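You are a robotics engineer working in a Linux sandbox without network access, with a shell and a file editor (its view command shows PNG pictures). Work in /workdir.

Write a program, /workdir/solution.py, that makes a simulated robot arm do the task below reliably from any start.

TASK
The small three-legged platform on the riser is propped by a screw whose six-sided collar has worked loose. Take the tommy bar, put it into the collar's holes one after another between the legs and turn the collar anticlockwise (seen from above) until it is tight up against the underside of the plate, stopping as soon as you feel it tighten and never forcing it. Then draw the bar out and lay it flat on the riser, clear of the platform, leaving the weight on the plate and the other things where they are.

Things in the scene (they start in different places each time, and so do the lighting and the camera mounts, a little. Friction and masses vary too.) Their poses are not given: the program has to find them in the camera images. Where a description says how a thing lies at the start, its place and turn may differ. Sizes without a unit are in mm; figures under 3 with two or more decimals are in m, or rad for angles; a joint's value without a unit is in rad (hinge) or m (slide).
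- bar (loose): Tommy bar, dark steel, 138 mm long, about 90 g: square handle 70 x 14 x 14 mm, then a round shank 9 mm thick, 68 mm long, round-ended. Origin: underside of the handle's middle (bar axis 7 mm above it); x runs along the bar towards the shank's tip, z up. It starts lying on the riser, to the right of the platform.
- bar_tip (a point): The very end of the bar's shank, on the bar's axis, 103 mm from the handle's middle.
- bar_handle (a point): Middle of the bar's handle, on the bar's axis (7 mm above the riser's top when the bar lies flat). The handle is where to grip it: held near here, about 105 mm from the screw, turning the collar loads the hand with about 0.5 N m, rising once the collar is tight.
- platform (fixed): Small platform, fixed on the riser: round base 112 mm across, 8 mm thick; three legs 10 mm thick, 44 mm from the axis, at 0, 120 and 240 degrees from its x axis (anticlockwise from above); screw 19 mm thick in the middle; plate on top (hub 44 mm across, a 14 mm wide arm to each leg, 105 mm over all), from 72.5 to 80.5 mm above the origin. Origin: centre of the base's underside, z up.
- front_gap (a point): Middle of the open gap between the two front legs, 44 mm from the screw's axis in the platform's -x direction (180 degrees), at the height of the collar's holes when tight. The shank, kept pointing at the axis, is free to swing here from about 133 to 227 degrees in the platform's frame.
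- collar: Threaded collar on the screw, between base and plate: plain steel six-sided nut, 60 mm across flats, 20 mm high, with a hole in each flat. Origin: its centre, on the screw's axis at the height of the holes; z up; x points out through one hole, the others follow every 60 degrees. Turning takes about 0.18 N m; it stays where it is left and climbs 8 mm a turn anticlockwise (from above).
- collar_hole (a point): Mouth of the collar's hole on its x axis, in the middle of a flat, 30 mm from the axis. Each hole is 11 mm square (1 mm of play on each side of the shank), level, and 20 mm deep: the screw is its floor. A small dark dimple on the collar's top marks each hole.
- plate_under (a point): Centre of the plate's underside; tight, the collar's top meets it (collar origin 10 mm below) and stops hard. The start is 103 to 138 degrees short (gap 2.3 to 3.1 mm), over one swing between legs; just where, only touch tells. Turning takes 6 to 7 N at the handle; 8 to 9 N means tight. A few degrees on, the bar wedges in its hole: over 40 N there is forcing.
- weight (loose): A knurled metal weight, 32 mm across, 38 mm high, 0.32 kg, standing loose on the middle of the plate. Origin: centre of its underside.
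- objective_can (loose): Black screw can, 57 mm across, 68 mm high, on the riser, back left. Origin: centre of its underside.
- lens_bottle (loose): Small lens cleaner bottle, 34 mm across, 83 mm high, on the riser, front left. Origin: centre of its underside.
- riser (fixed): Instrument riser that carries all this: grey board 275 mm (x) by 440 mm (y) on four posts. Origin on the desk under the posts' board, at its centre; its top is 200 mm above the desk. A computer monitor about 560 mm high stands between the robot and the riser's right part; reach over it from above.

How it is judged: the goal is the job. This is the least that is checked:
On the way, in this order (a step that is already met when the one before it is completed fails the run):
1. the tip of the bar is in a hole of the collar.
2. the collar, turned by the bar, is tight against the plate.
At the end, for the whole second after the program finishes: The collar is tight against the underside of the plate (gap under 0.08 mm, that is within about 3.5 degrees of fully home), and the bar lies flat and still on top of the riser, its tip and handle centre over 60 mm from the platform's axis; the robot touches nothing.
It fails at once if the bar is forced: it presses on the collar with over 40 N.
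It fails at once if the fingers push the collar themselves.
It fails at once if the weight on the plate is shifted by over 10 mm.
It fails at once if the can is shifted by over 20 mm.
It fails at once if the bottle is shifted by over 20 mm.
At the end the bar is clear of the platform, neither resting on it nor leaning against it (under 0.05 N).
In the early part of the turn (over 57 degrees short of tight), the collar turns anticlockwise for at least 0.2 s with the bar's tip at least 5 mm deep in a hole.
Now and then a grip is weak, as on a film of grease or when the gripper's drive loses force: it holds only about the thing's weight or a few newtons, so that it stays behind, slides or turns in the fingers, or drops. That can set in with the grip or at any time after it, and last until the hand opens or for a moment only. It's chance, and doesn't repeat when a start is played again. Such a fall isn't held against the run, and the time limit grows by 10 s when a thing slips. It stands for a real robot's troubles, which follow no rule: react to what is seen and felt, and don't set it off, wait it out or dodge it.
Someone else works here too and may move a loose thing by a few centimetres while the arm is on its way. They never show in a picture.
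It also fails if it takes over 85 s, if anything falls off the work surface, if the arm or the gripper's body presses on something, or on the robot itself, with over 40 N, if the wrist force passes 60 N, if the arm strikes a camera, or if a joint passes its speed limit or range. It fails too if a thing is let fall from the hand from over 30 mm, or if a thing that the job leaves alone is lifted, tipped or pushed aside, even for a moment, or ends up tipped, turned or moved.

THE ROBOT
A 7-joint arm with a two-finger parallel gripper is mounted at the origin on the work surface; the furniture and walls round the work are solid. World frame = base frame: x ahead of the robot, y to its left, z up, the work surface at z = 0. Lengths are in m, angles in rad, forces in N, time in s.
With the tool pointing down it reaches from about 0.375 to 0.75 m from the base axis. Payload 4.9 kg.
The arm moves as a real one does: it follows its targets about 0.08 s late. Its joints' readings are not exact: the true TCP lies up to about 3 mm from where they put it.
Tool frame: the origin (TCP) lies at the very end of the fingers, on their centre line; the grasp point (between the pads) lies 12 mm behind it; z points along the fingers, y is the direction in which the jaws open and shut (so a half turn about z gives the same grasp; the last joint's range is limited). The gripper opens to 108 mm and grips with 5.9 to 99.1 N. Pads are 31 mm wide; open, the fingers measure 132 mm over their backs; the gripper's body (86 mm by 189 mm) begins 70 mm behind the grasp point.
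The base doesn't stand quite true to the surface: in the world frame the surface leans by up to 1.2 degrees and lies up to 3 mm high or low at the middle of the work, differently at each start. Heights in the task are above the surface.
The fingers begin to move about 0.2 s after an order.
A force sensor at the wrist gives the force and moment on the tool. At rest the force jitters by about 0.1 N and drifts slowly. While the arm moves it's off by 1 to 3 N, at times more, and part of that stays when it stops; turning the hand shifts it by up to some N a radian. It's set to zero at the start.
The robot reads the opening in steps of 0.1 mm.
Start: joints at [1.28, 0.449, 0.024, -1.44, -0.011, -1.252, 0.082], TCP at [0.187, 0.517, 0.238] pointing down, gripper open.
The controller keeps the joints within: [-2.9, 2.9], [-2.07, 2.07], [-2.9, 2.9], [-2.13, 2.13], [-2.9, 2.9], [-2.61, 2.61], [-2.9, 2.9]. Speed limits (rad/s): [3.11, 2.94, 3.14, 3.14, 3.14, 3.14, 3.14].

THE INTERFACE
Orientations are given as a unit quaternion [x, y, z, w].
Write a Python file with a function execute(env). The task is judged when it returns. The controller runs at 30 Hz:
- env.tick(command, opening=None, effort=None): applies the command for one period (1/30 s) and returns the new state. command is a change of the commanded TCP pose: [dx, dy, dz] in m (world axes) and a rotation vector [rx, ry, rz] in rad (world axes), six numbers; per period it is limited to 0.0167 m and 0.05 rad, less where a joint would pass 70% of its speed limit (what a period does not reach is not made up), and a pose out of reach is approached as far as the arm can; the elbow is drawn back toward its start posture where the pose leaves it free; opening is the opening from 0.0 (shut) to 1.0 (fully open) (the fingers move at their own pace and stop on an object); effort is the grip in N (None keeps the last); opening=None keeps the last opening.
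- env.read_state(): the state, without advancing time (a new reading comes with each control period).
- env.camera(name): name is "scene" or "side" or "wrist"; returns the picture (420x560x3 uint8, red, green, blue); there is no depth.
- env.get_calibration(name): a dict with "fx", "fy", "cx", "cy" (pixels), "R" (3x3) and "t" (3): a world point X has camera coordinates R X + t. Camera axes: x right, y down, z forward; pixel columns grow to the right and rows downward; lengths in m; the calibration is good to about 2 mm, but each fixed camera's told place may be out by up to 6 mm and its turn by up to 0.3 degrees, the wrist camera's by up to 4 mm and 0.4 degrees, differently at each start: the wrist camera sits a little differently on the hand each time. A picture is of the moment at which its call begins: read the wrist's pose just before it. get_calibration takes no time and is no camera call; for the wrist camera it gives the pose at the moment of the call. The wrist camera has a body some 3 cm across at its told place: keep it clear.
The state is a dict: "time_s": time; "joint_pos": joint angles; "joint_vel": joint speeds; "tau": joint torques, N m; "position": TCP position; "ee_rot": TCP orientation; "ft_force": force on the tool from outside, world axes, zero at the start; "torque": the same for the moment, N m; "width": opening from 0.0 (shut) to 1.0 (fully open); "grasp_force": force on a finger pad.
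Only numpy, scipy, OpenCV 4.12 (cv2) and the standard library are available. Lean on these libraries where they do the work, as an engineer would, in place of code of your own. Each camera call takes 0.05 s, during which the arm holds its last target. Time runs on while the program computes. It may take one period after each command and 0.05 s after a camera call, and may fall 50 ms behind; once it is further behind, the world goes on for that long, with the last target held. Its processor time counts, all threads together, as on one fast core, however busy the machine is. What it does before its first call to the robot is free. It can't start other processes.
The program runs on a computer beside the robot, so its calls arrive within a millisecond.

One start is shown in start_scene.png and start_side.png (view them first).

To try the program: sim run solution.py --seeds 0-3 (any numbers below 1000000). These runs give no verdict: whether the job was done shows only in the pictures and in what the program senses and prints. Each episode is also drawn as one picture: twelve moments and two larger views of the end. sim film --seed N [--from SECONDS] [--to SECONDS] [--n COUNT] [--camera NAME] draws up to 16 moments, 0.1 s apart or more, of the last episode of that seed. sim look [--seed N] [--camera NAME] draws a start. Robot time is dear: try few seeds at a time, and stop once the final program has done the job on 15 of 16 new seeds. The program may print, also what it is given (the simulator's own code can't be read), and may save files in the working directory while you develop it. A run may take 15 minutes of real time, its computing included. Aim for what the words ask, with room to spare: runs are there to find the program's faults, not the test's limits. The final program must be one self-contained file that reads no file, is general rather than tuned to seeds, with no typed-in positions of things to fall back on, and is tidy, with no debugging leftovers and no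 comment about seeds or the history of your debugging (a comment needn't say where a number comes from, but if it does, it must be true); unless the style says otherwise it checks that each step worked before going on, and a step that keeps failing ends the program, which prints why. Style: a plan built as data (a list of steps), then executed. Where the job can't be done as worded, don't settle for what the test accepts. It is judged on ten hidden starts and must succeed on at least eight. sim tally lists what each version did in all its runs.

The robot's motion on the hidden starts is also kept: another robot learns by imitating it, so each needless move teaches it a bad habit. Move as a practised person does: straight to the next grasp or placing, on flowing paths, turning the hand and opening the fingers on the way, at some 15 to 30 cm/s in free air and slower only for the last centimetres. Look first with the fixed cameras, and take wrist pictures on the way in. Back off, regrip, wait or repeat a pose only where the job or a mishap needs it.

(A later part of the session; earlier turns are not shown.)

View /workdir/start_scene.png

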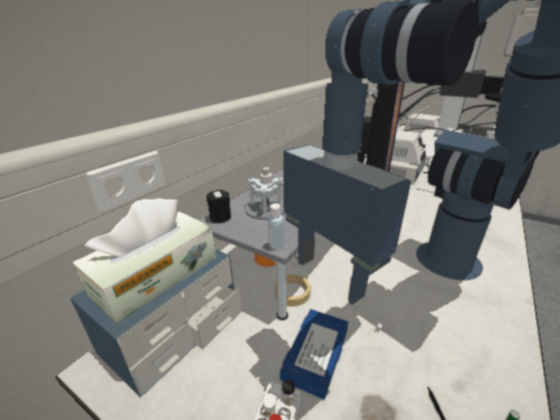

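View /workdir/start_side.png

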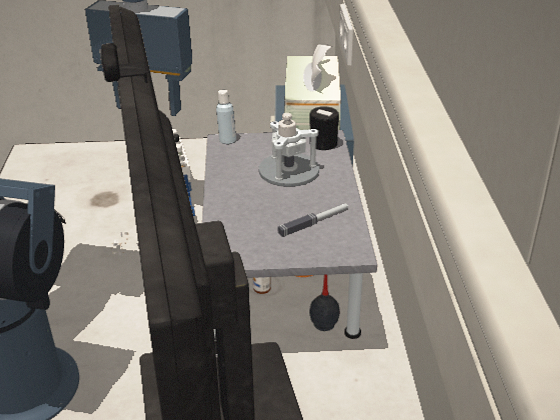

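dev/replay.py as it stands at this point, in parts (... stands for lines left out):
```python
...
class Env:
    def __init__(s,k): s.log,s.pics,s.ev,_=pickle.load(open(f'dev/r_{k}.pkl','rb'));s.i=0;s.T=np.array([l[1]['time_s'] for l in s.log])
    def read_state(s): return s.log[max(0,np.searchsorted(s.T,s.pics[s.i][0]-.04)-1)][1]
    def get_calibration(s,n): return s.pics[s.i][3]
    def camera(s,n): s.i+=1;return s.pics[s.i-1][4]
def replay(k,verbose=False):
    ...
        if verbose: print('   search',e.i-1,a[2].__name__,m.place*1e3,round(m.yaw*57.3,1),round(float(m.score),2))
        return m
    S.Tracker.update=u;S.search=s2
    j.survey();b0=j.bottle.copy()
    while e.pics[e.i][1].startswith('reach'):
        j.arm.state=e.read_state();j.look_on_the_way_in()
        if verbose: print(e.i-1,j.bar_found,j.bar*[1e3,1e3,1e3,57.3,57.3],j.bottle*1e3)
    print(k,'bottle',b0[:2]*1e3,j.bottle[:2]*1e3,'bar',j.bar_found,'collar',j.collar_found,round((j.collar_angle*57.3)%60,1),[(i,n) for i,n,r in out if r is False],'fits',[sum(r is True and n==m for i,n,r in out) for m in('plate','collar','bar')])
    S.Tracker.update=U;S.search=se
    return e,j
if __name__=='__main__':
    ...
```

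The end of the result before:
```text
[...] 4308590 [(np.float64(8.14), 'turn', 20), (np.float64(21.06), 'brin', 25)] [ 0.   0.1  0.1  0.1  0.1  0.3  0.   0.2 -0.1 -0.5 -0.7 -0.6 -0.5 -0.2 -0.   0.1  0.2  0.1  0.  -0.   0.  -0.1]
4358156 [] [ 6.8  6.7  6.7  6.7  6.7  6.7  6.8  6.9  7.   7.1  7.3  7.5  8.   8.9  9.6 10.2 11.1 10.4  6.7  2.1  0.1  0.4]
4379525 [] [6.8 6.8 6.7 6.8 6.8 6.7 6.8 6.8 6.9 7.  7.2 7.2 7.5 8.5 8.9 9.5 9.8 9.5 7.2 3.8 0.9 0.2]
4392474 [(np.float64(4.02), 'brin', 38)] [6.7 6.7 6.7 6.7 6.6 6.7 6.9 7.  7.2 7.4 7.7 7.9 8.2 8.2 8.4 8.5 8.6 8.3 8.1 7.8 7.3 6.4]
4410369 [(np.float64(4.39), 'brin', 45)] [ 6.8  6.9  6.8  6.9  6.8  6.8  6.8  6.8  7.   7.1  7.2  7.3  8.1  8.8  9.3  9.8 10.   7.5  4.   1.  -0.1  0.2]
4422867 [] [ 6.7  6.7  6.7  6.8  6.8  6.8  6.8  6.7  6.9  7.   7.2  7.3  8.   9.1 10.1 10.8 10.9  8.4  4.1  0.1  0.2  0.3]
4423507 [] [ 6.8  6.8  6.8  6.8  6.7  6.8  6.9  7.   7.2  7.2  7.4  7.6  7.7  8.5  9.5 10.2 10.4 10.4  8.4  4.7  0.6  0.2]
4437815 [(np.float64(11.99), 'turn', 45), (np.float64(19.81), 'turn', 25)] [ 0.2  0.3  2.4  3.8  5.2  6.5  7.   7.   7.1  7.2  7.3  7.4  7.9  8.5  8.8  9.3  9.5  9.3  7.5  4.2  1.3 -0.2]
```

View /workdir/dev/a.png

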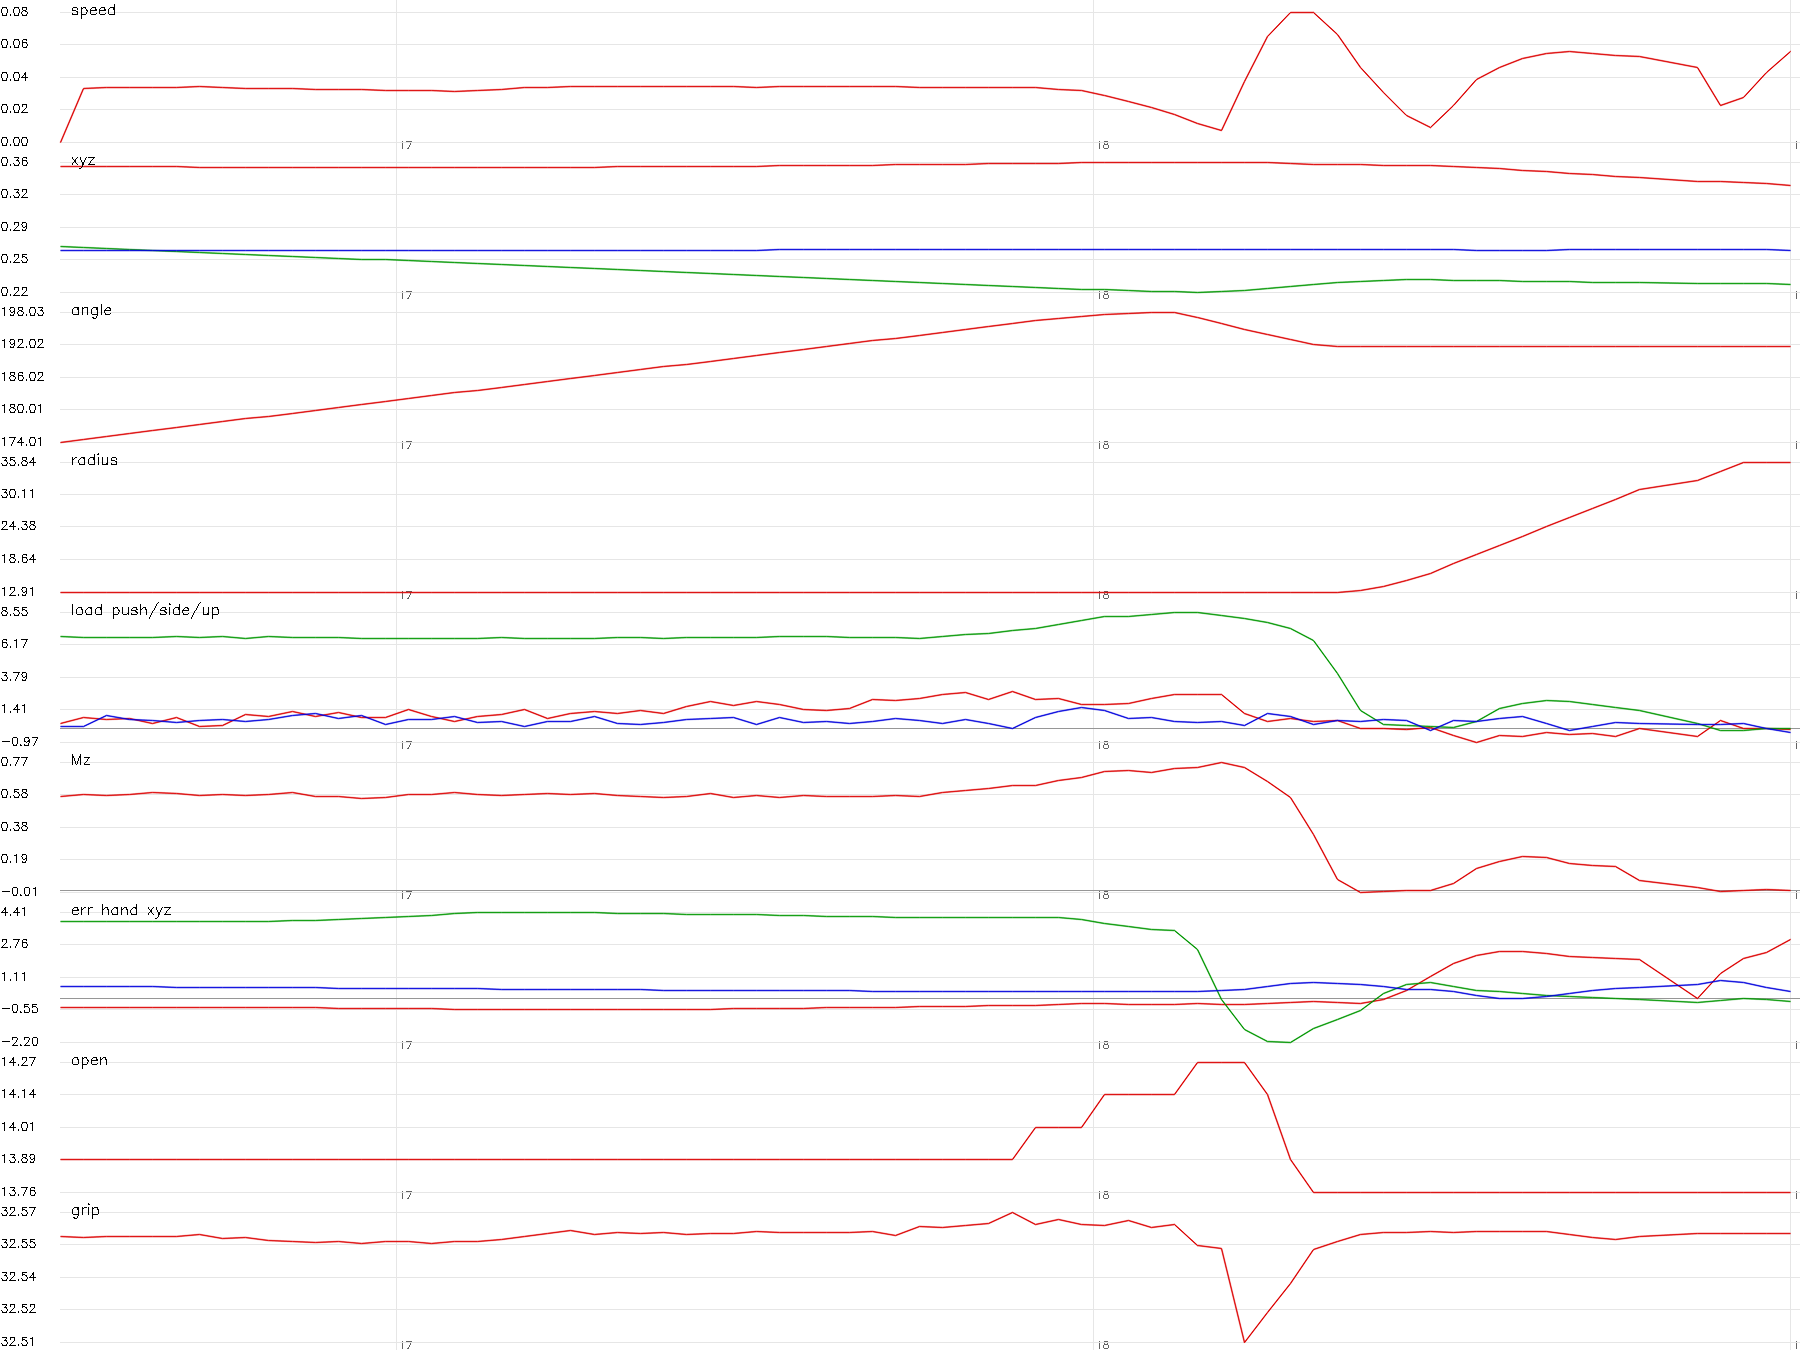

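```bash
cd /workdir; cp solution.py dev/v1.py; python3 - <<'E'
s=open('solution.py').read()
def rep(a,b):
    global s
    assert s.count(a)==1,(a,s.count(a));s=s.replace(a,b)
def between(a,b,new):
    global s
    i=s.index(a);j=s.index(b,i) if b else len(s);s=s[:i]+new+s[j:]
# ---- tracker: exposure lag
between("    MOUNT, ORIGIN, LEAN","    def reset(",'''    MOUNT, ORIGIN, LEAN, BAR = slice(0, 6), slice(6, 9), slice(9, 11), slice(13, 18)
    YAW, COLLAR = 11, 12
    LAG = 18  # half the exposure time: a picture is smeared over the way just travelled

    def __init__(self, told_mount, origin):
        self.told_mount = told_mount
        self.x = np.zeros(19)
        self.P = np.eye(19)
        self.held = False
        self.first_angle = None  # of the collar, noted when the turning begins
        self.last_hand = None
        self.reset(self.MOUNT, 0, [2.8 * MM] * 3 + [0.3 * DEG] * 3)
        self.reset(self.ORIGIN, origin, [8 * MM, 8 * MM, 4 * MM])
        self.reset(self.LEAN, 0, 0.7 * DEG)
        self.reset(self.LAG, 0.005, 0.005)

''')
rep('''    def frames(self, hand, x=None):
        """World poses of the camera and of everything that is tracked."""
        x = self.x if x is None else x
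        riser, mount = self.riser(x), x[self.MOUNT]
''','''    def frames(self, picture, x=None):
        """World poses of the camera and of everything that is tracked."""
        x = self.x if x is None else x
        riser, mount, behind = self.riser(x), x[self.MOUNT], -x[self.LAG] * picture.twist
        hand = picture.hand @ rigid(behind[:3], behind[3:])
''')
rep('''            new[self.BAR] = placement(inv(hand if held else self.riser(x)) @ self.frames(hand, x)["bar"])
''','''            change = inv(hand) @ self.riser(x)
            new[self.BAR] = placement((change if held else inv(change)) @ placed(*x[self.BAR]))
''')
rep('''    def begin(self, picture):
        """Give a new wrist picture its hand pose and its best camera pose."""
        picture.hand = picture.pose @ inv(self.told_mount)
''','''    def begin(self, picture, twist):
        """Give a new wrist picture its hand pose, the hand's speed and its best camera pose."""
        picture.hand, picture.twist = picture.pose @ inv(self.told_mount), twist
''')
s=s.replace("self.frames(picture.hand)","self.frames(picture)").replace("self.frames(picture.hand, x)","self.frames(picture, x)")
rep('''        prior, x = inv(self.P), self.x.copy()
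''','''        smear = 2 * abs(H[:, self.LAG]) * max(self.x[self.LAG], 0.003)
        sigma = np.hypot(sigma, 0.4 * smear)
        prior, x = inv(self.P), self.x.copy()
''')
rep("reach = np.clip(spread * narrowing, 2, widest)","reach = np.minimum(np.maximum(spread * narrowing, 2 + smear / 3), widest)")
rep("for scale in (reach / 2, reach / 4, 0.5):","for scale in (reach / 2, reach / 4, 0.5 + smear / 4):")
rep("agree = found & (abs(offsets - H @ step) < 0.8)","agree = found & (abs(offsets - H @ step) < 0.8 + smear / 5)")
rep('''            return False
        self.x, self.P = x''','''            return None if name == "collar" and smear.max() > 4 else False
        self.x, self.P = x''')
rep("True if it fits, False if not, None if out of view.","True if it fits, False if not, None if it cannot tell.")
rep('''    @property
    def opening(self):''','''    @property
    def twist(self):
        """Speed and rate of turn in the hand's own axes."""
        if len(self.recent) < 2:
            return np.zeros(6)
        before = self.recent[-2]
        move = inv(hand_pose(before)) @ self.hand
        return np.r_[move[:3, 3], cv2.Rodrigues(move[:3, :3])[0].ravel()] / (self.time - before["time_s"])

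    @property
    def opening(self):''')
rep('''        pose = rigid(self.state["position"])
        pose[:3, :3] = Rotation.from_quat(self.state["ee_rot"]).as_matrix() @ FLIP
        return pose
''','''        return hand_pose(self.state)
''')
rep('''class Arm:''','''def hand_pose(state):
    pose = rigid(state["position"])
    pose[:3, :3] = Rotation.from_quat(state["ee_rot"]).as_matrix() @ FLIP
    return pose


class Arm:''')
rep("maxlen=7","maxlen=8")
rep("        feel() ends the move early by returning True. Near the end the speed is braking times\n        the way left.","        look() ends the move early by returning True, which is then returned. Near the end the\n        speed is braking times the way left.")
rep("""            if feel is not None and feel():
                return
            if glance:
                last_look = self.time
                look()
""","""            feel()
            if glance:
                last_look = self.time
                if look():
                    return True
""")
rep("""< 0.15 * MM:
                return
""","""< 0.15 * MM:
                return False
""")
rep("look=None, feel=None, braking","look=None, feel=lambda: None, braking")
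rep('''Match = ''','''def whole_bar_cues(ray):
    """The same with the rear bands, whose distance in the picture tells the bar's tilt."""
    rear = [(test, inner - 2 * NECK, outer - 2 * NECK) for test, inner, outer in neck_cues(ray)[:4]]
    return shank_cues(ray) + rear


Match = ''')
between("def find_neck(","def find_plate(",'''def find_neck(picture, riser, centre, heading, reach, turn_deg):
    """The best match of the bar's neck round centre, supposing it is level and at that height."""
    candidates = []
    for yaw in fan(heading, turn_deg, 10):
        frame = placed(*centre, yaw)
        match = search(picture, riser @ frame, neck_cues, np.zeros(3), reach, (MM, 3 * MM))
        candidates.append(Match(apply(frame, match.place), yaw, match.score))
    refined = []
    for rough in sorted(candidates, key=lambda match: -match.score)[:3]:
        frame = placed(*rough.place, rough.yaw)
        match = search(picture, riser @ frame, shank_cues, np.zeros(3), (1.5 * MM, 5 * MM),
                       (0.5 * MM, MM), fan(0, 20, 2))
        refined.append(Match(apply(frame, match.place), rough.yaw + match.yaw, match.score))
    return max(refined, key=lambda match: match.score)


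''')
between("# ---------------------------------------------------------------- the job",None,open('/dev/stdin').read() if False else "@@JOB@@")
open('dev/head.py','w').write(s.replace("@@JOB@@",""))
E
cat > dev/job.py <<'E'
# ---------------------------------------------------------------- the job

GRIP_FORCE, LIGHT_GRIP = 60.0, 8.0
APPROACH_OPENING = 44 * MM
FINGERTIP_GAP = 1.5 * MM  # over the riser
GRIP_DEPTH = 10 * MM  # of the fingertips under the bar's axis, where there is room
GRIP_PLACES = np.arange(10, -13, -2) * MM  # along the handle; the first is near the balance point
CRUISE_HEIGHT, HOVER_HEIGHT, CARRY_HEIGHT = 150 * MM, 85 * MM, 30 * MM
FREE_SPEED = 0.23

# Angles of the bar in the platform's frame.
FIRST_ENTRY, SWING_END, FURTHEST_SWING = 139 * DEG, 222 * DEG, 224.5 * DEG
PLAY_ANGLE = HOLE_PLAY / COLLAR_FLAT
# Distances of the bar's tip from the screw's axis.
SEAT_RADIUS, ENTRY_RADIUS, SWING_RADIUS = 13 * MM, 35 * MM, 38.5 * MM
BOTTLE_MARGIN = 6 * MM

SLIDE_SPEED = 0.035
BRISK_TURN, CAREFUL_TURN = 35 * DEG, 16 * DEG  # per second
EARLIEST_TIGHT, LATEST_TIGHT = 97 * DEG, 150 * DEG
TIGHT_FORCE, TIGHT_RISE, JAM_FORCE, BUMP_FORCE = 8.4, 1.2, 12.0, 10.0
SENSOR_HEIGHT = 0.22  # of the force sensor over the held bar
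ARM_FLEX = 3 * MM  # the arm gives this much under the turning load
GIVE = np.array([2.0, 1.2]) * MM  # per N and second, sideways and up
BAND_SHIFT = 1.3  # pixels; more means the bar has moved in the fingers

# A level bar in the riser frame: where its tip is round the screw, and its heading.
Station = namedtuple("Station", "angle radius height yaw")


def radial(angle, radius, height):
    return Station(angle, radius, height, angle - np.pi)


def beyond(value, threshold):
    return np.sign(value) * np.maximum(np.abs(value) - threshold, 0)


def lying(x, y, yaw):
    """Placement of a bar that lies on the riser, perhaps with its shank up on the base."""
    along = np.arange(HANDLE_END, BAR_TIP - SHANK_RADIUS, 2 * MM)
    over_base = along[np.hypot(x + along * np.cos(yaw), y + along * np.sin(yaw)) < BASE_RADIUS]
    lift = BASE_TOP + SHANK_RADIUS - HANDLE_HALF
    pitch = lift / (over_base[0] + HANDLE_END) if len(over_base) else 0.0
    return np.array([x, y, HANDLE_HALF + HANDLE_END * pitch, yaw, pitch])


def resting_pitches(neck, hole_height):
    """How a loose bar with its neck there can be tilted: end on the riser, or hanging in a hole."""
    end_down = np.arcsin(np.clip((neck[2] - HANDLE_HALF) / (NECK[0] + HANDLE_END), 0, 1))
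    on_sill = np.arctan2(hole_height - HOLE_PLAY - neck[2], np.hypot(*neck[:2]) - COLLAR_FLAT)
    pitches = [end_down] + [on_sill] * int(0 < on_sill < end_down)
    return [pitch for pitch in pitches if pitch < 32 * DEG]


def nearest_to_screw(bar):
    """The point of a bar's axis, seen from above, that is nearest the screw; in the riser frame."""
    axis = apply(bar, on_bar(-35, 103, 24)) * [1, 1, 0]
    return axis[np.linalg.norm(axis, axis=1).argmin()]


class Scene:
    """What the cameras have shown so far."""

    def __init__(self, env, arm):
        """Take the rough layout from the side camera."""
        self.env, self.arm = env, arm
        picture, world = Picture(env, "side"), np.eye(4)
        in_reach = np.array([0.5, 0, RISER_TOP]), (0.2, 0.45)
        riser = search(picture, world, riser_cues, *in_reach, 6 * MM)
        platform = search(picture, world, platform_cues, riser.place, RISER_HALF - 45 * MM, 5 * MM,
                          fan(0, 40, 20))
        front_left = riser.place + np.r_[RISER_HALF * [-0.5, 0.5], 0]
        bottle = search(picture, world, bottle_cues, front_left, RISER_HALF / 2 + 10 * MM, 3 * MM)
        right, left = riser.place[1] - RISER_HALF[1], platform.place[1] - BASE_RADIUS
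        right_part = np.array([riser.place[0], (right + left) / 2, RISER_TOP + HANDLE_HALF])
        bar = search(picture, world, bar_cues, right_part, (RISER_HALF[0], abs(left - right) / 2),
                     6 * MM, fan(0, 90, 15))
        for name, match in dict(riser=riser, platform=platform, bottle=bottle, bar=bar).items():
            if match.score < 0.3:
                raise Fault(f"the side camera does not show the {name}")

        self.track = Tracker(inv(arm.hand) @ camera_pose(env.get_calibration("wrist")), platform.place)
        self.track.reset(Tracker.BAR, np.r_[bar.place - platform.place, bar.yaw, 0], 10 * MM)
        self.bottle = bottle.place
        self.bottle_places = level_grid(bottle.place, 48 * MM, 1.5 * MM).reshape(-1, 3)
        self.bottle_scores = rate(picture, world, bottle_cues, self.bottle_places)
        self.plate_found = self.collar_found = self.bar_found = False
        self.bar_flat = True
        self.bands = None  # where the held bar's front bands showed just after gripping
        self.finger_fits = int(bool(self.fit(self.glance(), "fingers")))

    @property
    def bar(self):
        return self.track.x[Tracker.BAR]

    @property
    def platform_yaw(self):
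        return self.track.x[Tracker.YAW]

    @property
    def collar_angle(self):
        return self.track.x[Tracker.COLLAR]

    @property
    def turned(self):
        return self.track.turned(self.collar_angle)

    @property
    def hole_height(self):
        return self.track.hole_height(self.collar_angle)

    @property
    def riser(self):
        return self.track.riser()

    def bar_is_clear(self):
        """Whether the loose bar lies flat on the riser, away from the platform."""
        gap = np.linalg.norm(nearest_to_screw(placed(*self.bar))) - BASE_RADIUS - HANDLE_HALF
        return self.bar_found and self.bar_flat and gap > 3 * MM

    def glance(self):
        picture = Picture(self.env, "wrist")
        self.track.begin(picture, self.arm.twist)
        return picture

    def fit(self, picture, name):
        return self.track.update(picture, name, self.arm.opening)

    def try_guess(self, picture, name, part, guess, sigma):
        """Start tracking a thing afresh from a guess, and keep that only if it fits."""
        track = self.track
        before = track.x.copy(), track.P.copy()
        track.reset(part, guess, sigma)
        if self.fit(picture, name):
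            return True
        track.x, track.P = before
        return False

    def in_view(self, picture, points, lowest_row):
        pixels = picture.project(points, inv(picture.pose) @ self.riser)
        return ((pixels > 8) & (pixels < [picture.grey.shape[1] - 8, lowest_row])).all()

    def see_plate(self, picture):
        fits = self.fit(picture, "plate") if self.plate_found else False
        if fits is False and self.plate_found:
            self.track.loosen(Tracker.ORIGIN, [2 * MM, 2 * MM, 0.3 * MM])
            fits = self.fit(picture, "plate")
        rim = ring(LEG_CIRCLE, PLATE_TOP, np.arange(6) * HOLE_STEP)
        if fits is False and self.in_view(picture, rim, 300):
            found = find_plate(picture, self.riser)
            if found is not None:
                self.track.move_platform(*found)
                fits = self.fit(picture, "plate")
        self.plate_found |= bool(fits)
        return fits

    def see_collar(self, picture):
        """Follow the collar; when it is not as expected, seek its dimples round the whole turn."""
        if self.collar_found and self.fit(picture, "collar") is not False:
            return
        angles = fan(self.collar_angle, 29.25, 1.5)
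        dimples = ring(DIMPLE_CIRCLE, self.hole_height + COLLAR_HALF_HEIGHT,
                       angles[:, None] + np.arange(6) * HOLE_STEP).reshape(-1, 3)
        to_plate = placed(0, 0, 0, -self.platform_yaw)
        eye = (to_plate @ inv(self.riser) @ picture.pose)[:3, 3]
        shown = ~hidden_by_platform(apply(to_plate, dimples), eye)
        scores = np.maximum(rate(picture, self.riser, dimple_cues, dimples), 0) * shown
        best = angles[(scores ** 2).reshape(-1, 6).sum(1).argmax()]
        self.collar_found |= self.try_guess(picture, "collar", Tracker.COLLAR, best, 1.5 * DEG)

    def see_platform(self, picture):
        if self.see_plate(picture):
            self.see_collar(picture)

    def see_bottle(self, picture):
        """Pool the views: shadows and clutter mislead each in a different place."""
        foot = apply(inv(self.riser), self.bottle) * [1, 1, 0]
        if self.in_view(picture, [foot, foot + UP * BOTTLE_TOP], 260):
            places = apply(inv(self.riser), self.bottle_places) * [1, 1, 0]
            self.bottle_scores += rate(picture, self.riser, bottle_cues, places)
            self.bottle = self.bottle_places[self.bottle_scores.argmax()]

    def try_lying(self, picture, neck, yaw):
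        guess = lying(*(neck - ring(NECK[0], 0, yaw))[:2], yaw)
        sigma = [1.5 * MM, 1.5 * MM, 0.2 * MM + 15 * MM * guess[4], 1.5 * DEG, 0.05 * DEG + guess[4] / 6]
        self.bar_found, self.bar_flat = self.try_guess(picture, "bar", Tracker.BAR, guess, sigma), True

    def see_lying_bar(self, picture):
        """Follow the bar on the riser, and search for it when it is not where it was."""
        if self.bar_found and self.fit(picture, "bar") is not False:
            return
        self.bar_found = False
        x, y, _, yaw, _ = self.bar
        expected = placed(*lying(x, y, yaw))
        if self.in_view(picture, apply(expected, on_bar(20, 70, 2)), 300):
            match = find_neck(picture, self.riser, apply(expected, NECK), yaw, 60 * MM, 30)
            if match.score > 0.3:
                self.try_lying(picture, match.place, match.yaw)

    def see_loose_bar(self, picture, other, reach, turn_deg):
        """Find a bar that may lean on the platform or hang in it; a second view tells how high."""
        self.bar_found = False
        centre = np.r_[apply(placed(*self.bar), NECK)[:2], 25 * MM]
        match = find_neck(picture, self.riser, centre, self.bar[3], reach, turn_deg)
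        if match.score < 0.25:
            return
        eye, options = (inv(self.riser) @ picture.pose)[:3, 3], []
        for z in np.arange(HANDLE_HALF, self.hole_height, MM):
            # It is the bands' top that was seen, so the neck lies under that line of sight.
            sight = match.place + UP * HANDLE_HALF - eye
            neck = eye + sight * (z + HANDLE_HALF - eye[2]) / sight[2] - UP * HANDLE_HALF
            for pitch in resting_pitches(neck, self.hole_height):
                tilted = placed(*neck, match.yaw, pitch) @ rigid([HANDLE_HALF * np.sin(pitch), 0, 0])
                score = sum(weight * rate(view, self.riser @ tilted, cues, np.zeros((1, 3)))[0]
                            for view, cues, weight in ((picture, whole_bar_cues, 2), (other, neck_cues, 1)))
                options.append((score, placement(tilted @ rigid(-NECK))))
        best = max(options, key=lambda option: option[0])[1]
        if best[4] < 7 * DEG and best[2] < 15 * MM:
            self.try_lying(picture, apply(placed(*best), NECK), best[3])
        else:
            sigma = [1.5 * MM, 1.5 * MM, 1.5 * MM, 2 * DEG, 1.5 * DEG]
            self.bar_found, self.bar_flat = self.try_guess(picture, "bar", Tracker.BAR, best, sigma), False

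    def look_on_the_way_in(self):
        picture = self.glance()
        if self.finger_fits < 5 and abs(self.arm.opening - APPROACH_OPENING) < 0.5 * MM:
            self.finger_fits += bool(self.fit(picture, "fingers"))
        self.see_platform(picture)
        self.see_bottle(picture)
        if self.bar_flat:
            self.see_lying_bar(picture)

    def band_offsets(self, picture):
        pixels, normals = self.bands
        count = len(pixels)
        offsets, found = picture.edges(pixels, normals, np.full(count, BRIGHT_LINE), np.full(count, 3.5))
        return np.where(found, offsets, np.inf)

    def note_bands(self, picture):
        points = np.array([[x, y * MM, HANDLE_HALF] for x in BANDS[2:] for y in (-3, -1, 1, 3)])
        view = inv(picture.pose) @ picture.hand @ placed(*self.bar)
        pixels = picture.project(points, view)
        normals = unit(picture.project(points + [MM, 0, 0], view) - pixels)
        self.bands = pixels, normals
        offsets = self.band_offsets(picture)
        if np.median(abs(offsets)) > BAND_SHIFT:
            raise Fault("the bar is not in the fingers as planned")
        self.bands = pixels + np.median(offsets[np.isfinite(offsets)]) * normals, normals

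    def look_at_held_bar(self):
        picture = self.glance()
        self.see_platform(picture)
        if np.median(abs(self.band_offsets(picture))) > BAND_SHIFT:
            raise Slip("the bar has moved in the fingers")

    def follow_slide(self):
        """Measure how far the held bar has slid lengthwise."""
        picture = self.glance()
        match = search(picture, picture.hand @ placed(*self.bar), neck_cues, NECK, (40 * MM, 0), 0.5 * MM)
        if match.score > 0.3:
            self.bar[0] += match.place[0] - NECK[0]


class Job:
    """The actions that the plan's steps call."""

    def __init__(self, env):
        self.env, self.arm, self.scene = env, Arm(env), None
        self.reaches = 0
        self.home = None  # pose of the gripped point of the bar's axis when it was first picked up
        self.grip_width = None
        self.hole = 0  # the hole in use, counted from the collar's x axis
        self.angle, self.radius, self.give = 0.0, 0.0, np.zeros(2)  # of the bar at the collar
        self.turning_force = 0.0
        self.tight = False

    # ---- poses and routes

    @property
    def hole_angle(self):
        return self.scene.collar_angle + self.hole * HOLE_STEP

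    def station(self):
        """Where the held bar is at the hand's target."""
        bar = inv(self.scene.riser) @ self.arm.target @ placed(*self.scene.bar)
        x, y, z = apply(bar, [BAR_TIP, 0, 0])
        return Station(np.pi + np.arctan2(-y, -x), np.hypot(x, y), z, placement(bar)[3])

    def hand_for(self, station, aside=0.0):
        tip = placed(*ring(station.radius, station.height, station.angle), station.yaw)
        return self.scene.riser @ tip @ rigid([-BAR_TIP, aside, 0]) @ inv(placed(*self.scene.bar))

    def arc_through(self, stations):
        """Hand poses that take the tip round the screw from the first station through the others."""
        poses = []
        for a, b in zip(stations, stations[1:]):
            count = 1 + int(abs(b.angle - a.angle) / (12 * DEG) * (min(a.radius, b.radius) < 60 * MM))
            poses += [self.hand_for(Station(*row)) for row in np.linspace(a, b, count + 1)[1:]]
        return poses

    def round_the_leg(self, inner, outer):
        """The stations past the right front leg that lie between two others, inner one first."""
        leg = self.scene.platform_yaw + LEGS[2]
        return [Station(angle, radius, *(np.array(inner[2:]) * (1 - share) + np.array(outer[2:]) * share))
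                for angle, radius, share in ((leg - 16 * DEG, 59 * MM, 0.45), (leg + 10 * DEG, 65 * MM, 0.7))
                if inner.angle < angle < outer.angle]

    def grasp_pose(self):
        """Fingers on the handle, where the gripper's body keeps clear of the weight and bottle."""
        scene = self.scene
        x, y, z, yaw, pitch = scene.bar
        tall = apply(inv(scene.riser @ placed(x, y, z, yaw)), [scene.riser[:3, 3], scene.bottle])
        room = box_distance(tall - GRIP_PLACES[:, None, None] * [1, 0, 0], BODY_HALF).min(1)
        place = GRIP_PLACES[np.argmax(np.minimum(room, max(WEIGHT_RADIUS, BOTTLE_RADIUS)))]
        x, y, z = apply(placed(*scene.bar), [place, 0, 0])
        tilt = pitch * scene.bar_flat
        return scene.riser @ placed(x, y, max(z - GRIP_DEPTH, FINGERTIP_GAP + PAD_HALF * tilt), yaw, tilt)

    def bottle_room(self, angle):
        """Gap between the bottle and the handle or fingers, about to enter a hole at angle."""
        scene = self.scene
        hand = self.hand_for(radial(angle, ENTRY_RADIUS + MM, scene.hole_height))
        fingers = box_distance(apply(inv(hand), scene.bottle), [PAD_HALF, HANDLE_HALF + FINGER_THICKNESS])
        handle = box_distance(apply(inv(hand @ placed(*scene.bar)), scene.bottle), [HANDLE_END, HANDLE_HALF])
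        return min(fingers, handle) - BOTTLE_RADIUS

    def lowest_entry(self, margin):
        """The first angle from which on the bar clears both the left leg and the bottle."""
        angles = self.scene.platform_yaw + np.arange(FIRST_ENTRY, np.pi, DEG)
        return max((a + DEG for a in angles if self.bottle_room(a) < margin), default=angles[0])

    def choose_hole(self):
        """The hole that leaves the longest swing."""
        for margin in (BOTTLE_MARGIN, MM):
            self.hole = np.ceil((self.lowest_entry(margin) - self.scene.collar_angle) / HOLE_STEP)
            if self.hole_angle < self.scene.platform_yaw + SWING_END - 4 * DEG:
                return
        raise Fault("the bottle is in the way of the only hole that can be turned")

    def way_home(self):
        """Hand poses from where the held bar is to just over its place on the riser."""
        now = self.station()
        x, y, z, yaw, _ = placement(inv(self.scene.riser) @ self.home @ rigid([BAR_TIP, 0, 0]))
        home = Station(np.pi + np.arctan2(-y, -x), np.hypot(x, y), CARRY_HEIGHT, yaw)
        out = now._replace(radius=max(now.radius, 46 * MM), height=max(now.height, CARRY_HEIGHT))
        poses = self.arc_through([now, out, *self.round_the_leg(out, home)])
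        return poses + [raised(self.home, CARRY_HEIGHT - 2 * HANDLE_HALF)]

    # ---- feeling

    def load(self):
        """Force on the held bar: back along it, sideways against the turning, and up."""
        force, moment = self.arm.wrench.reshape(2, 3) @ self.arm.target[:3, :3]
        return np.array([-force[0], moment[0] / SENSOR_HEIGHT, force[2]])

    def holding(self):
        return self.scene.track.held and self.arm.opening > 1.5 * HANDLE_HALF

    def grip_faults(self):
        """For each of the last periods, whether the grip was weak or the jaws were prised apart."""
        return [state["grasp_force"] < 0.5 * GRIP_FORCE
                or abs(state["width"] * FULL_OPENING - self.grip_width) > 0.8 * MM
                for state in self.arm.recent]

    def feel_held(self):
        if not self.holding():
            raise Slip("the bar has left the fingers")

    def feel_grip(self):
        self.feel_held()
        if all(self.grip_faults()) or self.arm.opening > self.grip_width + 4 * MM:
            raise Slip("the grip has gone weak")

    def feel_bump(self, limit=BUMP_FORCE):
        if self.arm.lasting_force > limit:
            raise Fault("the hand has bumped into something")

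    def feel_while_carrying(self):
        self.feel_grip()
        self.feel_bump()

    def step_at_collar(self, lead=0.0, yield_sideways=True):
        """One period with the bar at self.angle and self.radius, giving way to loads across it."""
        across = beyond(self.load()[1:], [0.4, 1.2]) * [yield_sideways, 1]
        self.give = np.clip(self.give + GIVE * PERIOD * across, -7 * MM, 7 * MM)
        station = radial(self.angle, self.radius, self.scene.hole_height + self.give[1])
        self.arm.step(self.hand_for(station, self.give[0] - lead))
        self.feel_held()
        return self.load()

    # ---- steps

    def survey(self):
        self.scene = Scene(self.env, self.arm)

    def reach(self):
        """Past the platform's front, to see it, and down round the handle."""
        arm, scene, start = self.arm, self.scene, placement(self.arm.target)
        fly_by = not scene.plate_found
        hover = min(HOVER_HEIGHT, 0.8 * (start[2] - self.grasp_pose()[2, 3]))
        speed = FREE_SPEED / 2 if fly_by and self.reaches else FREE_SPEED  # sharper pictures on a retry
        self.reaches += 1
        arm.fingers(APPROACH_OPENING)
        arm.tare()

        def route():
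            grasp = self.grasp_pose()
            if not fly_by:
                return [raised(grasp, hover), grasp]
            yaw = placement(grasp)[3]
            over = scene.riser[:3, 3] + ring(-75 * MM, CRUISE_HEIGHT, 0.7 * yaw)
            climb = start[:2] + 0.25 * (over[:2] - start[:2])
            return [placed(*climb, over[2], start[3] + 0.4 * (yaw - start[3])), placed(*over, yaw),
                    raised(grasp, HOVER_HEIGHT), grasp]

        def look():
            before = self.grasp_pose()
            scene.look_on_the_way_in()
            grasp = self.grasp_pose()
            if np.linalg.norm((arm.target - grasp)[:3, 3]) < 45 * MM:
                if not scene.plate_found:
                    raise Fault("the wrist camera has not shown the platform")
                if not scene.bar_found or np.linalg.norm((grasp - before)[:3, 3]) > 10 * MM:
                    raise Fault("the bar is not where it was")

        arm.travel(route, speed, 60 * MM, look=look, feel=self.feel_bump)

    def grip(self):
        arm, scene = self.arm, self.scene
        arm.fingers(0.0, GRIP_FORCE)
        arm.hold(1.0, lambda: arm.state["grasp_force"] > 0.9 * GRIP_FORCE or arm.opening < HANDLE_HALF)
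        if abs(arm.opening - 2 * HANDLE_HALF) > 1.5 * MM:
            raise Fault("the fingers have not closed on the handle")
        if arm.state["grasp_force"] < 0.9 * GRIP_FORCE:
            raise Slip("the grip is weak")
        self.grip_width = arm.opening
        picture = scene.glance()
        scene.track.take_bar(picture.hand)
        if scene.bar_flat:
            scene.fit(picture, "bar")
            scene.note_bands(picture)
        if self.home is None:
            self.note_home()

    def note_home(self):
        """The bar goes back where it was, shifted if need be to lie well clear of the platform."""
        riser, (along, _, depth, _, _) = self.scene.riser, self.scene.bar
        x, y, _, yaw, _ = placement(inv(riser) @ self.arm.target)
        nearest = nearest_to_screw(placed(x, y, 0, yaw) @ rigid([along, 0, 0]))
        shift = unit(nearest) * max(BASE_RADIUS + 18 * MM - np.linalg.norm(nearest), 0)
        self.home = riser @ rigid(shift) @ placed(x, y, HANDLE_HALF, yaw)

    def bring_to_hole(self):
        """From the riser round the leg, or from the last hole round the collar's corner."""
        arm, scene = self.arm, self.scene
        arm.tare()
        for _ in range(4):
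            now, known, planned_at = self.station(), scene.collar_found, scene.collar_angle
            if known:
                self.choose_hole()

            def route():
                level = scene.hole_height
                hole = self.hole_angle if known else scene.platform_yaw + 200 * DEG
                entry = radial(hole, ENTRY_RADIUS if known else 42 * MM, level)
                side = np.clip(now.angle - hole, -7 * DEG, 7 * DEG)
                if now.radius < SWING_RADIUS + 3 * MM and now.height > level - 5 * MM:
                    out = now._replace(radius=SWING_RADIUS, angle=now.angle - side, yaw=now.yaw - side)
                    return self.arc_through([now, out, radial(hole + side, SWING_RADIUS, level), entry])
                out = now._replace(radius=max(now.radius, 48 * MM), height=max(now.height, CARRY_HEIGHT))
                near = radial(hole + side, 43 * MM, level)
                return self.arc_through([now, out, *self.round_the_leg(near, out)[::-1], near, entry])

            def look():
                """True when the plan has to be made again."""
                scene.look_at_held_bar()
                return scene.collar_found and not (known and abs(scene.collar_angle - planned_at) < 3 * DEG)

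            if not (arm.travel(route, FREE_SPEED, 12 * MM, 0.025, look, self.feel_while_carrying)
                    or look()) and known:
                self.angle, self.radius, self.give = self.hole_angle, ENTRY_RADIUS, np.zeros(2)
                return
        raise Fault("the wrist camera does not show the collar's holes")

    def enter_hole(self):
        """Slide in; if the round tip meets the hole's rim, let the rim steer it."""
        arm, deadline, push = self.arm, self.arm.time + 3.0, 0.0
        while self.radius > SEAT_RADIUS:
            if self.radius > COLLAR_FLAT + 2 * MM:
                arm.tare(0.6)
            speed = min(SLIDE_SPEED, 0.012 + 5 * (self.radius - SEAT_RADIUS))
            self.radius -= speed * PERIOD * np.clip(1.4 - push / 4, -0.4, 1)
            push = self.step_at_collar()[0]
            self.feel_grip()
            self.feel_bump(2 * BUMP_FORCE)
            if arm.time > deadline:
                raise Fault("the bar does not go into the hole")
        self.scene.look_at_held_bar()

    def turn(self):
        """Swing anticlockwise until the leg is near or the load rises over its steady level."""
        scene, track = self.scene, self.scene.track
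        first, collar = self.angle, scene.collar_angle
        if track.first_angle is None:
            track.first_angle = collar
        # Go far enough for the next hole to be clear of the bottle.
        end = np.clip(self.lowest_entry(BOTTLE_MARGIN) + HOLE_STEP + PLAY_ANGLE + DEG,
                      scene.platform_yaw + SWING_END, scene.platform_yaw + FURTHEST_SWING)
        pace, lead, force, steady = 0.0, 0.0, 0.0, []
        try:
            while self.angle < end and not self.tight:
                early = scene.turned < EARLIEST_TIGHT
                limit = max(TIGHT_FORCE, self.turning_force + TIGHT_RISE)
                wanted = np.interp(scene.turned, [EARLIEST_TIGHT - 8 * DEG, EARLIEST_TIGHT],
                                   [BRISK_TURN, CAREFUL_TURN])
                if not early:
                    wanted *= np.interp(force, [limit - TIGHT_RISE, limit], [1, 0.4])
                pace = min(wanted, pace + 120 * DEG * PERIOD, 6 * DEG + 6 * (end - self.angle))
                self.angle += pace * PERIOD
                # Leading by the arm's flex keeps the bar pointing at the screw, so it does not wedge.
                lead = min(lead + ARM_FLEX * PERIOD / 0.3, ARM_FLEX)
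                track.x[Tracker.COLLAR] = collar + max(self.angle - first - PLAY_ANGLE, 0)
                force = (force + 2 * self.step_at_collar(lead, False)[1]) / 3
                self.feel_grip()
                sound = not any(self.grip_faults())
                if sound and self.angle > first + 14 * DEG:
                    if force < 2.0 and not steady:
                        track.x[Tracker.COLLAR] = collar
                        raise Fault("the bar swings without turning the collar")
                    steady.append(force)
                    if early:
                        self.turning_force = np.median(steady)
                if force > JAM_FORCE and (early or not sound):
                    raise Fault("the bar has jammed")
                if scene.turned > LATEST_TIGHT:
                    raise Fault("the collar has not tightened where it should")
                self.tight = sound and not early and force > limit
        finally:
            track.loosen(Tracker.COLLAR, 3 * DEG)
            track.loosen(Tracker.ORIGIN, [MM, MM, 0.2 * MM])
            scene.collar_found = False
            self.ease_off(lead)

    def ease_off(self, lead):
        """Take the load off the bar and centre it in its hole."""
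        for i in range(1, 30):
            force = self.step_at_collar(lead * max(1 - i / 5, 0), False)[1]
            if i > 5 and force < 1.5:
                return
            self.angle -= GIVE[0] * PERIOD * max(force, 0) / COLLAR_FLAT

    def draw_out(self):
        scene, speed, checked = self.scene, 0.0, False
        while self.radius < ENTRY_RADIUS:
            speed = min(speed + 0.3 * PERIOD, 1.4 * SLIDE_SPEED)
            self.radius += speed * PERIOD
            self.step_at_collar()
            self.feel_bump(2 * BUMP_FORCE)
            if not checked and self.radius > COLLAR_FLAT:
                checked = True
                scene.look_at_held_bar()
        self.arm.speed = speed
        if self.tight and scene.turned < EARLIEST_TIGHT:
            self.tight = False
            raise Fault("it felt tight, but the collar has not turned far enough")

    def lay_down(self, slipped=False):
        """Take the bar home. One that has slipped or touches early settles in a light grip."""
        arm, scene = self.arm, self.scene
        arm.tare()
        down = self.home @ rigid(-UP * min(scene.bar[2] - 0.4 * MM, HANDLE_HALF - FINGERTIP_GAP))
        route = self.way_home() + [down]

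        def feel():
            self.feel_held()
            self.feel_bump(2 * BUMP_FORCE)
            left = np.linalg.norm((arm.target - down)[:3, 3])
            if left < CARRY_HEIGHT and (arm.wrench[2] > 4.0 or slipped and left < 15 * MM):
                arm.fingers(0.0, LIGHT_GRIP)

        arm.travel(lambda: route, FREE_SPEED, 12 * MM, look=None if slipped else scene.look_at_held_bar,
                   feel=feel, braking=2.5 if slipped else 4)
        self.open_hand()

    def open_hand(self):
        arm, scene = self.arm, self.scene
        arm.fingers(APPROACH_OPENING)
        if not arm.hold(1.5, lambda: arm.opening > 24 * MM):
            raise Fault("the fingers do not open")
        if scene.track.held:
            scene.track.leave_bar(arm.hand)
            scene.bar_found = False

    def rise_to(self, height):
        arm = self.arm
        up = raised(arm.target, max(height - (inv(self.scene.riser) @ arm.target)[2, 3], 0))
        arm.travel(lambda: [up], FREE_SPEED, 0)

    def leave(self):
        self.rise_to(HOVER_HEIGHT)
        self.scene.see_lying_bar(self.scene.glance())
        if not self.scene.bar_is_clear():
            raise Fault("the bar does not lie clear of the platform")

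    def set_down(self):
        """Put a badly held bar back on the riser, unless it stays behind in its hole."""
        arm, scene = self.arm, self.scene
        arm.halt()
        if not self.holding():
            return
        scene.follow_slide()
        now = self.station()
        if now.radius < ENTRY_RADIUS - MM and now.height > CARRY_HEIGHT:
            furthest = ENTRY_RADIUS + BAR_TIP - np.hypot(*(inv(scene.riser) @ arm.target)[:2, 3])
            back = arm.target @ rigid([-min(ENTRY_RADIUS + MM - now.radius, max(furthest, 0)), 0, 0])
            arm.travel(lambda: [back], SLIDE_SPEED, 0, SLIDE_SPEED / 2, feel=self.feel_held)
            scene.follow_slide()
            if self.station().radius < COLLAR_FLAT - 2 * MM:
                return
        scene.bar[4] = 0.0  # keep the hand upright, however the bar is tilted in it
        self.lay_down(slipped=True)

    def find_bar(self):
        """Find the bar again: between the fingers, or else from above."""
        arm, scene = self.arm, self.scene
        arm.halt()
        self.open_hand()
        arm.hold(0.15)
        close = scene.glance()
        scene.see_platform(close)
        if (inv(scene.riser) @ arm.target)[2, 3] < 2 * HANDLE_HALF:
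            scene.bar_found = False
            scene.see_lying_bar(close)
            _, aside, _, turn, _ = placement(inv(arm.target) @ self.grasp_pose())
            if scene.bar_is_clear() and abs(aside) < 8 * MM and abs(turn) < 10 * DEG:
                return
        for height, reach, turn_deg in ((110 * MM, 70 * MM, 40), (200 * MM, 150 * MM, 90)):
            self.rise_to(height)
            picture = scene.glance()
            scene.see_platform(picture)
            scene.see_loose_bar(picture, close, reach, turn_deg)
            if scene.bar_found:
                return
            close = picture
        raise Fault("the bar is nowhere to be seen")


# ---------------------------------------------------------------- the plan
# A step is followed by the one that `then` names, or else by the next in the list.

Step = namedtuple("Step", "name action on_fault then", defaults=(lambda job: None,))

PLAN = [
    Step("survey", Job.survey, on_fault="survey"),
    Step("reach for the bar", Job.reach, on_fault="find the bar"),
    Step("grip the bar", Job.grip, on_fault="find the bar",
         then=lambda job: ("set the bar down" if not job.scene.bar_flat
                           else "lay the bar down" if job.tight else None)),
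    Step("bring it to a hole", Job.bring_to_hole, on_fault="set the bar down"),
    Step("enter the hole", Job.enter_hole, on_fault="set the bar down"),
    Step("turn the collar", Job.turn, on_fault="set the bar down"),
    Step("draw the bar out", Job.draw_out, on_fault="set the bar down",
         then=lambda job: None if job.tight else "bring it to a hole"),
    Step("lay the bar down", Job.lay_down, on_fault="set the bar down"),
    Step("leave", Job.leave, on_fault="find the bar", then=lambda job: "done"),
    # Only after a mishap:
    Step("set the bar down", Job.set_down, on_fault="find the bar"),
    Step("find the bar", Job.find_bar, on_fault="find the bar",
         then=lambda job: "leave" if job.tight and job.scene.bar_is_clear() else "reach for the bar"),
]
TRIES = {Fault: 3, Slip: 5}  # for each step


def execute(env):
    job, failures = Job(env), Counter()
    names = [step.name for step in PLAN] + ["done"]
    index = 0
    while names[index] != "done":
        step = PLAN[index]
        try:
            step.action(job)
            index = names.index(step.then(job) or names[index + 1])
        except Fault as fault:
            print(f"{job.arm.time:.1f} s, {step.name}: {fault}")
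            failures[step.name, type(fault)] += 1
            if failures[step.name, type(fault)] == TRIES[type(fault)]:
                print(f"Giving up: '{step.name}' keeps failing.")
                return
            index = names.index(step.on_fault)
    print(f"Done: the collar tightened after {job.scene.turned / DEG:.0f} degrees; the bar lies on the riser.")
E
sed -i 's/^BASE_RADIUS = 56 \* MM/BASE_RADIUS, BASE_TOP = 56 * MM, 8 * MM/' dev/head.py; cat dev/head.py dev/job.py > solution.py
python3 - <<'E'
t=open('/workdir/dev/replay.py').read()
a=t.index("    j.survey()");b=t.index("    S.Tracker.update=U;")
t=t[:a]+'''    j.survey();c=j.scene;b0=c.bottle.copy()
    while e.pics[e.i][1].startswith('reach'):
        e.sync(j);c.look_on_the_way_in()
        if verbose: print(e.i-1,c.bar_found,c.bar*[1e3,1e3,1e3,57.3,57.3],c.track.x[6:9]*1e3,c.track.x[18]*1e3,c.collar_angle*57.3,[o[1:] for o in out if o[0]==e.i-1])
    r=(k,'bottle',c.bottle[:2]*1e3,'found',c.bar_found,c.collar_found,round((c.collar_angle*57.3)%60,1),'lag %.1f'%(c.track.x[18]*1e3),c.track.x[6:9]*1e3,'fits',[sum(r is True and n==m for i,n,r in out) for m in('plate','collar','bar')])
    if e.pics[e.i][1].startswith('grip'):
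        e.sync(j);p=c.glance();c.track.take_bar(p.hand);c.fit(p,'bar');c.note_bands(p)
        while e.pics[e.i][1][:4] in('brin','ente'): 
            e.sync(j);c.see_platform(c.glance());last=e.i-1
            if verbose: print(e.i-1,c.bar*[1e3,1e3,1e3,57.3,57.3],c.track.x[6:9]*1e3,c.track.x[18]*1e3,c.collar_angle*57.3,[o[1:] for o in out if o[0]==e.i-1])
            if e.pics[last][1][:4]=='ente':
                j.arm.target=j.arm.hand;old=[x for i,n,_,x in e.ev if i<=last][-1]
                r+=('tip-hole %.1f'%((j.station().height-c.hole_height)*1e3),'lag %.1f'%(c.track.x[18]*1e3));break
    print(*r,[(i,n) for i,n,r in out if r is False])
'''+t[b:]
t=t.replace("    def get_calibration","""    def sync(s,j):
        i=max(1,np.searchsorted(s.T,s.pics[s.i][0]-.04)-1);j.arm.recent.extend([s.log[i-1][1],s.log[i][1]]);j.arm.state=s.log[i][1]
    def get_calibration""")
open('/workdir/dev/replay.py','w').write(t)
E
python3 dev/replay.py
```

```text
4149349 bottle [343. 404.] found True True 46.0 lag 0.4 [475.73 257.49 205.8 ] fits [3, 3, 5] tip-hole 0.3 lag 0.6 []
4215090 bottle [373.  387.5] found True True 48.8 lag 4.9 [504.4  261.39 202.55] fits [3, 3, 4] []
4247135 bottle [332.5 416. ] found True True 20.6 lag 1.2 [493.46 253.31 202.67] fits [4, 3, 5] tip-hole 0.0 lag 0.7 []
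4291396 bottle [326.5 431. ] found True True 18.8 lag 3.2 [497.84 298.71 206.  ] fits [4, 4, 5] tip-hole 0.9 lag 1.2 []
4305810 bottle [341.5 440. ] found True True 6.7 lag 8.8 [436.87 272.88 198.64] fits [3, 2, 5] tip-hole 0.4 lag 12.1 [(5, 'plate'), (12, 'plate')]
4307066 bottle [373.  432.5] found True True 4.4 lag 0.5 [469.19 211.85 204.18] fits [4, 4, 4] tip-hole -0.1 lag 0.6 []
4308590 bottle [388.  414.5] found True True 54.9 lag 2.8 [488.56 312.04 205.55] fits [4, 4, 4] tip-hole 0.5 lag 0.9 []
4358156 bottle [364. 416.] found True True 28.6 lag 2.6 [439.4  224.23 202.06] fits [4, 4, 4] tip-hole 1.3 lag 4.1 [(7, 'bar')]
4379525 bottle [365.5 438.5] found True True 8.8 lag 1.4 [453.97 326.96 204.31] fits [3, 3, 5] tip-hole 0.8 lag 0.8 []
4392474 bottle [353.5 414.5] found True True 58.6 lag 0.2 [465.64 251.84 204.58] fits [4, 4, 5] tip-hole 0.5 lag 0.5 []
4410369 bottle [343.  414.5] found True True 59.6 lag 2.4 [496.91 310.5  202.39] fits [4, 4, 5] []
4422867 bottle [346. 452.] found True True 16.8 lag 3.1 [491.63 244.54 206.  ] fits [3, 3, 4] tip-hole 0.2 lag 0.8 []
4423507 bottle [362.5 425. ] found True True 57.7 lag 5.3 [457.88 315.76 202.27] fits [4, 3, 4] tip-hole 1.0 lag 4.7 []
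4437815 bottle [329.5 438.5] found True True 49.2 lag 4.9 [485.06 320.97 202.76] fits [4, 4, 5] tip-hole 1.4 lag 4.5 [(8, 'bar')]
```

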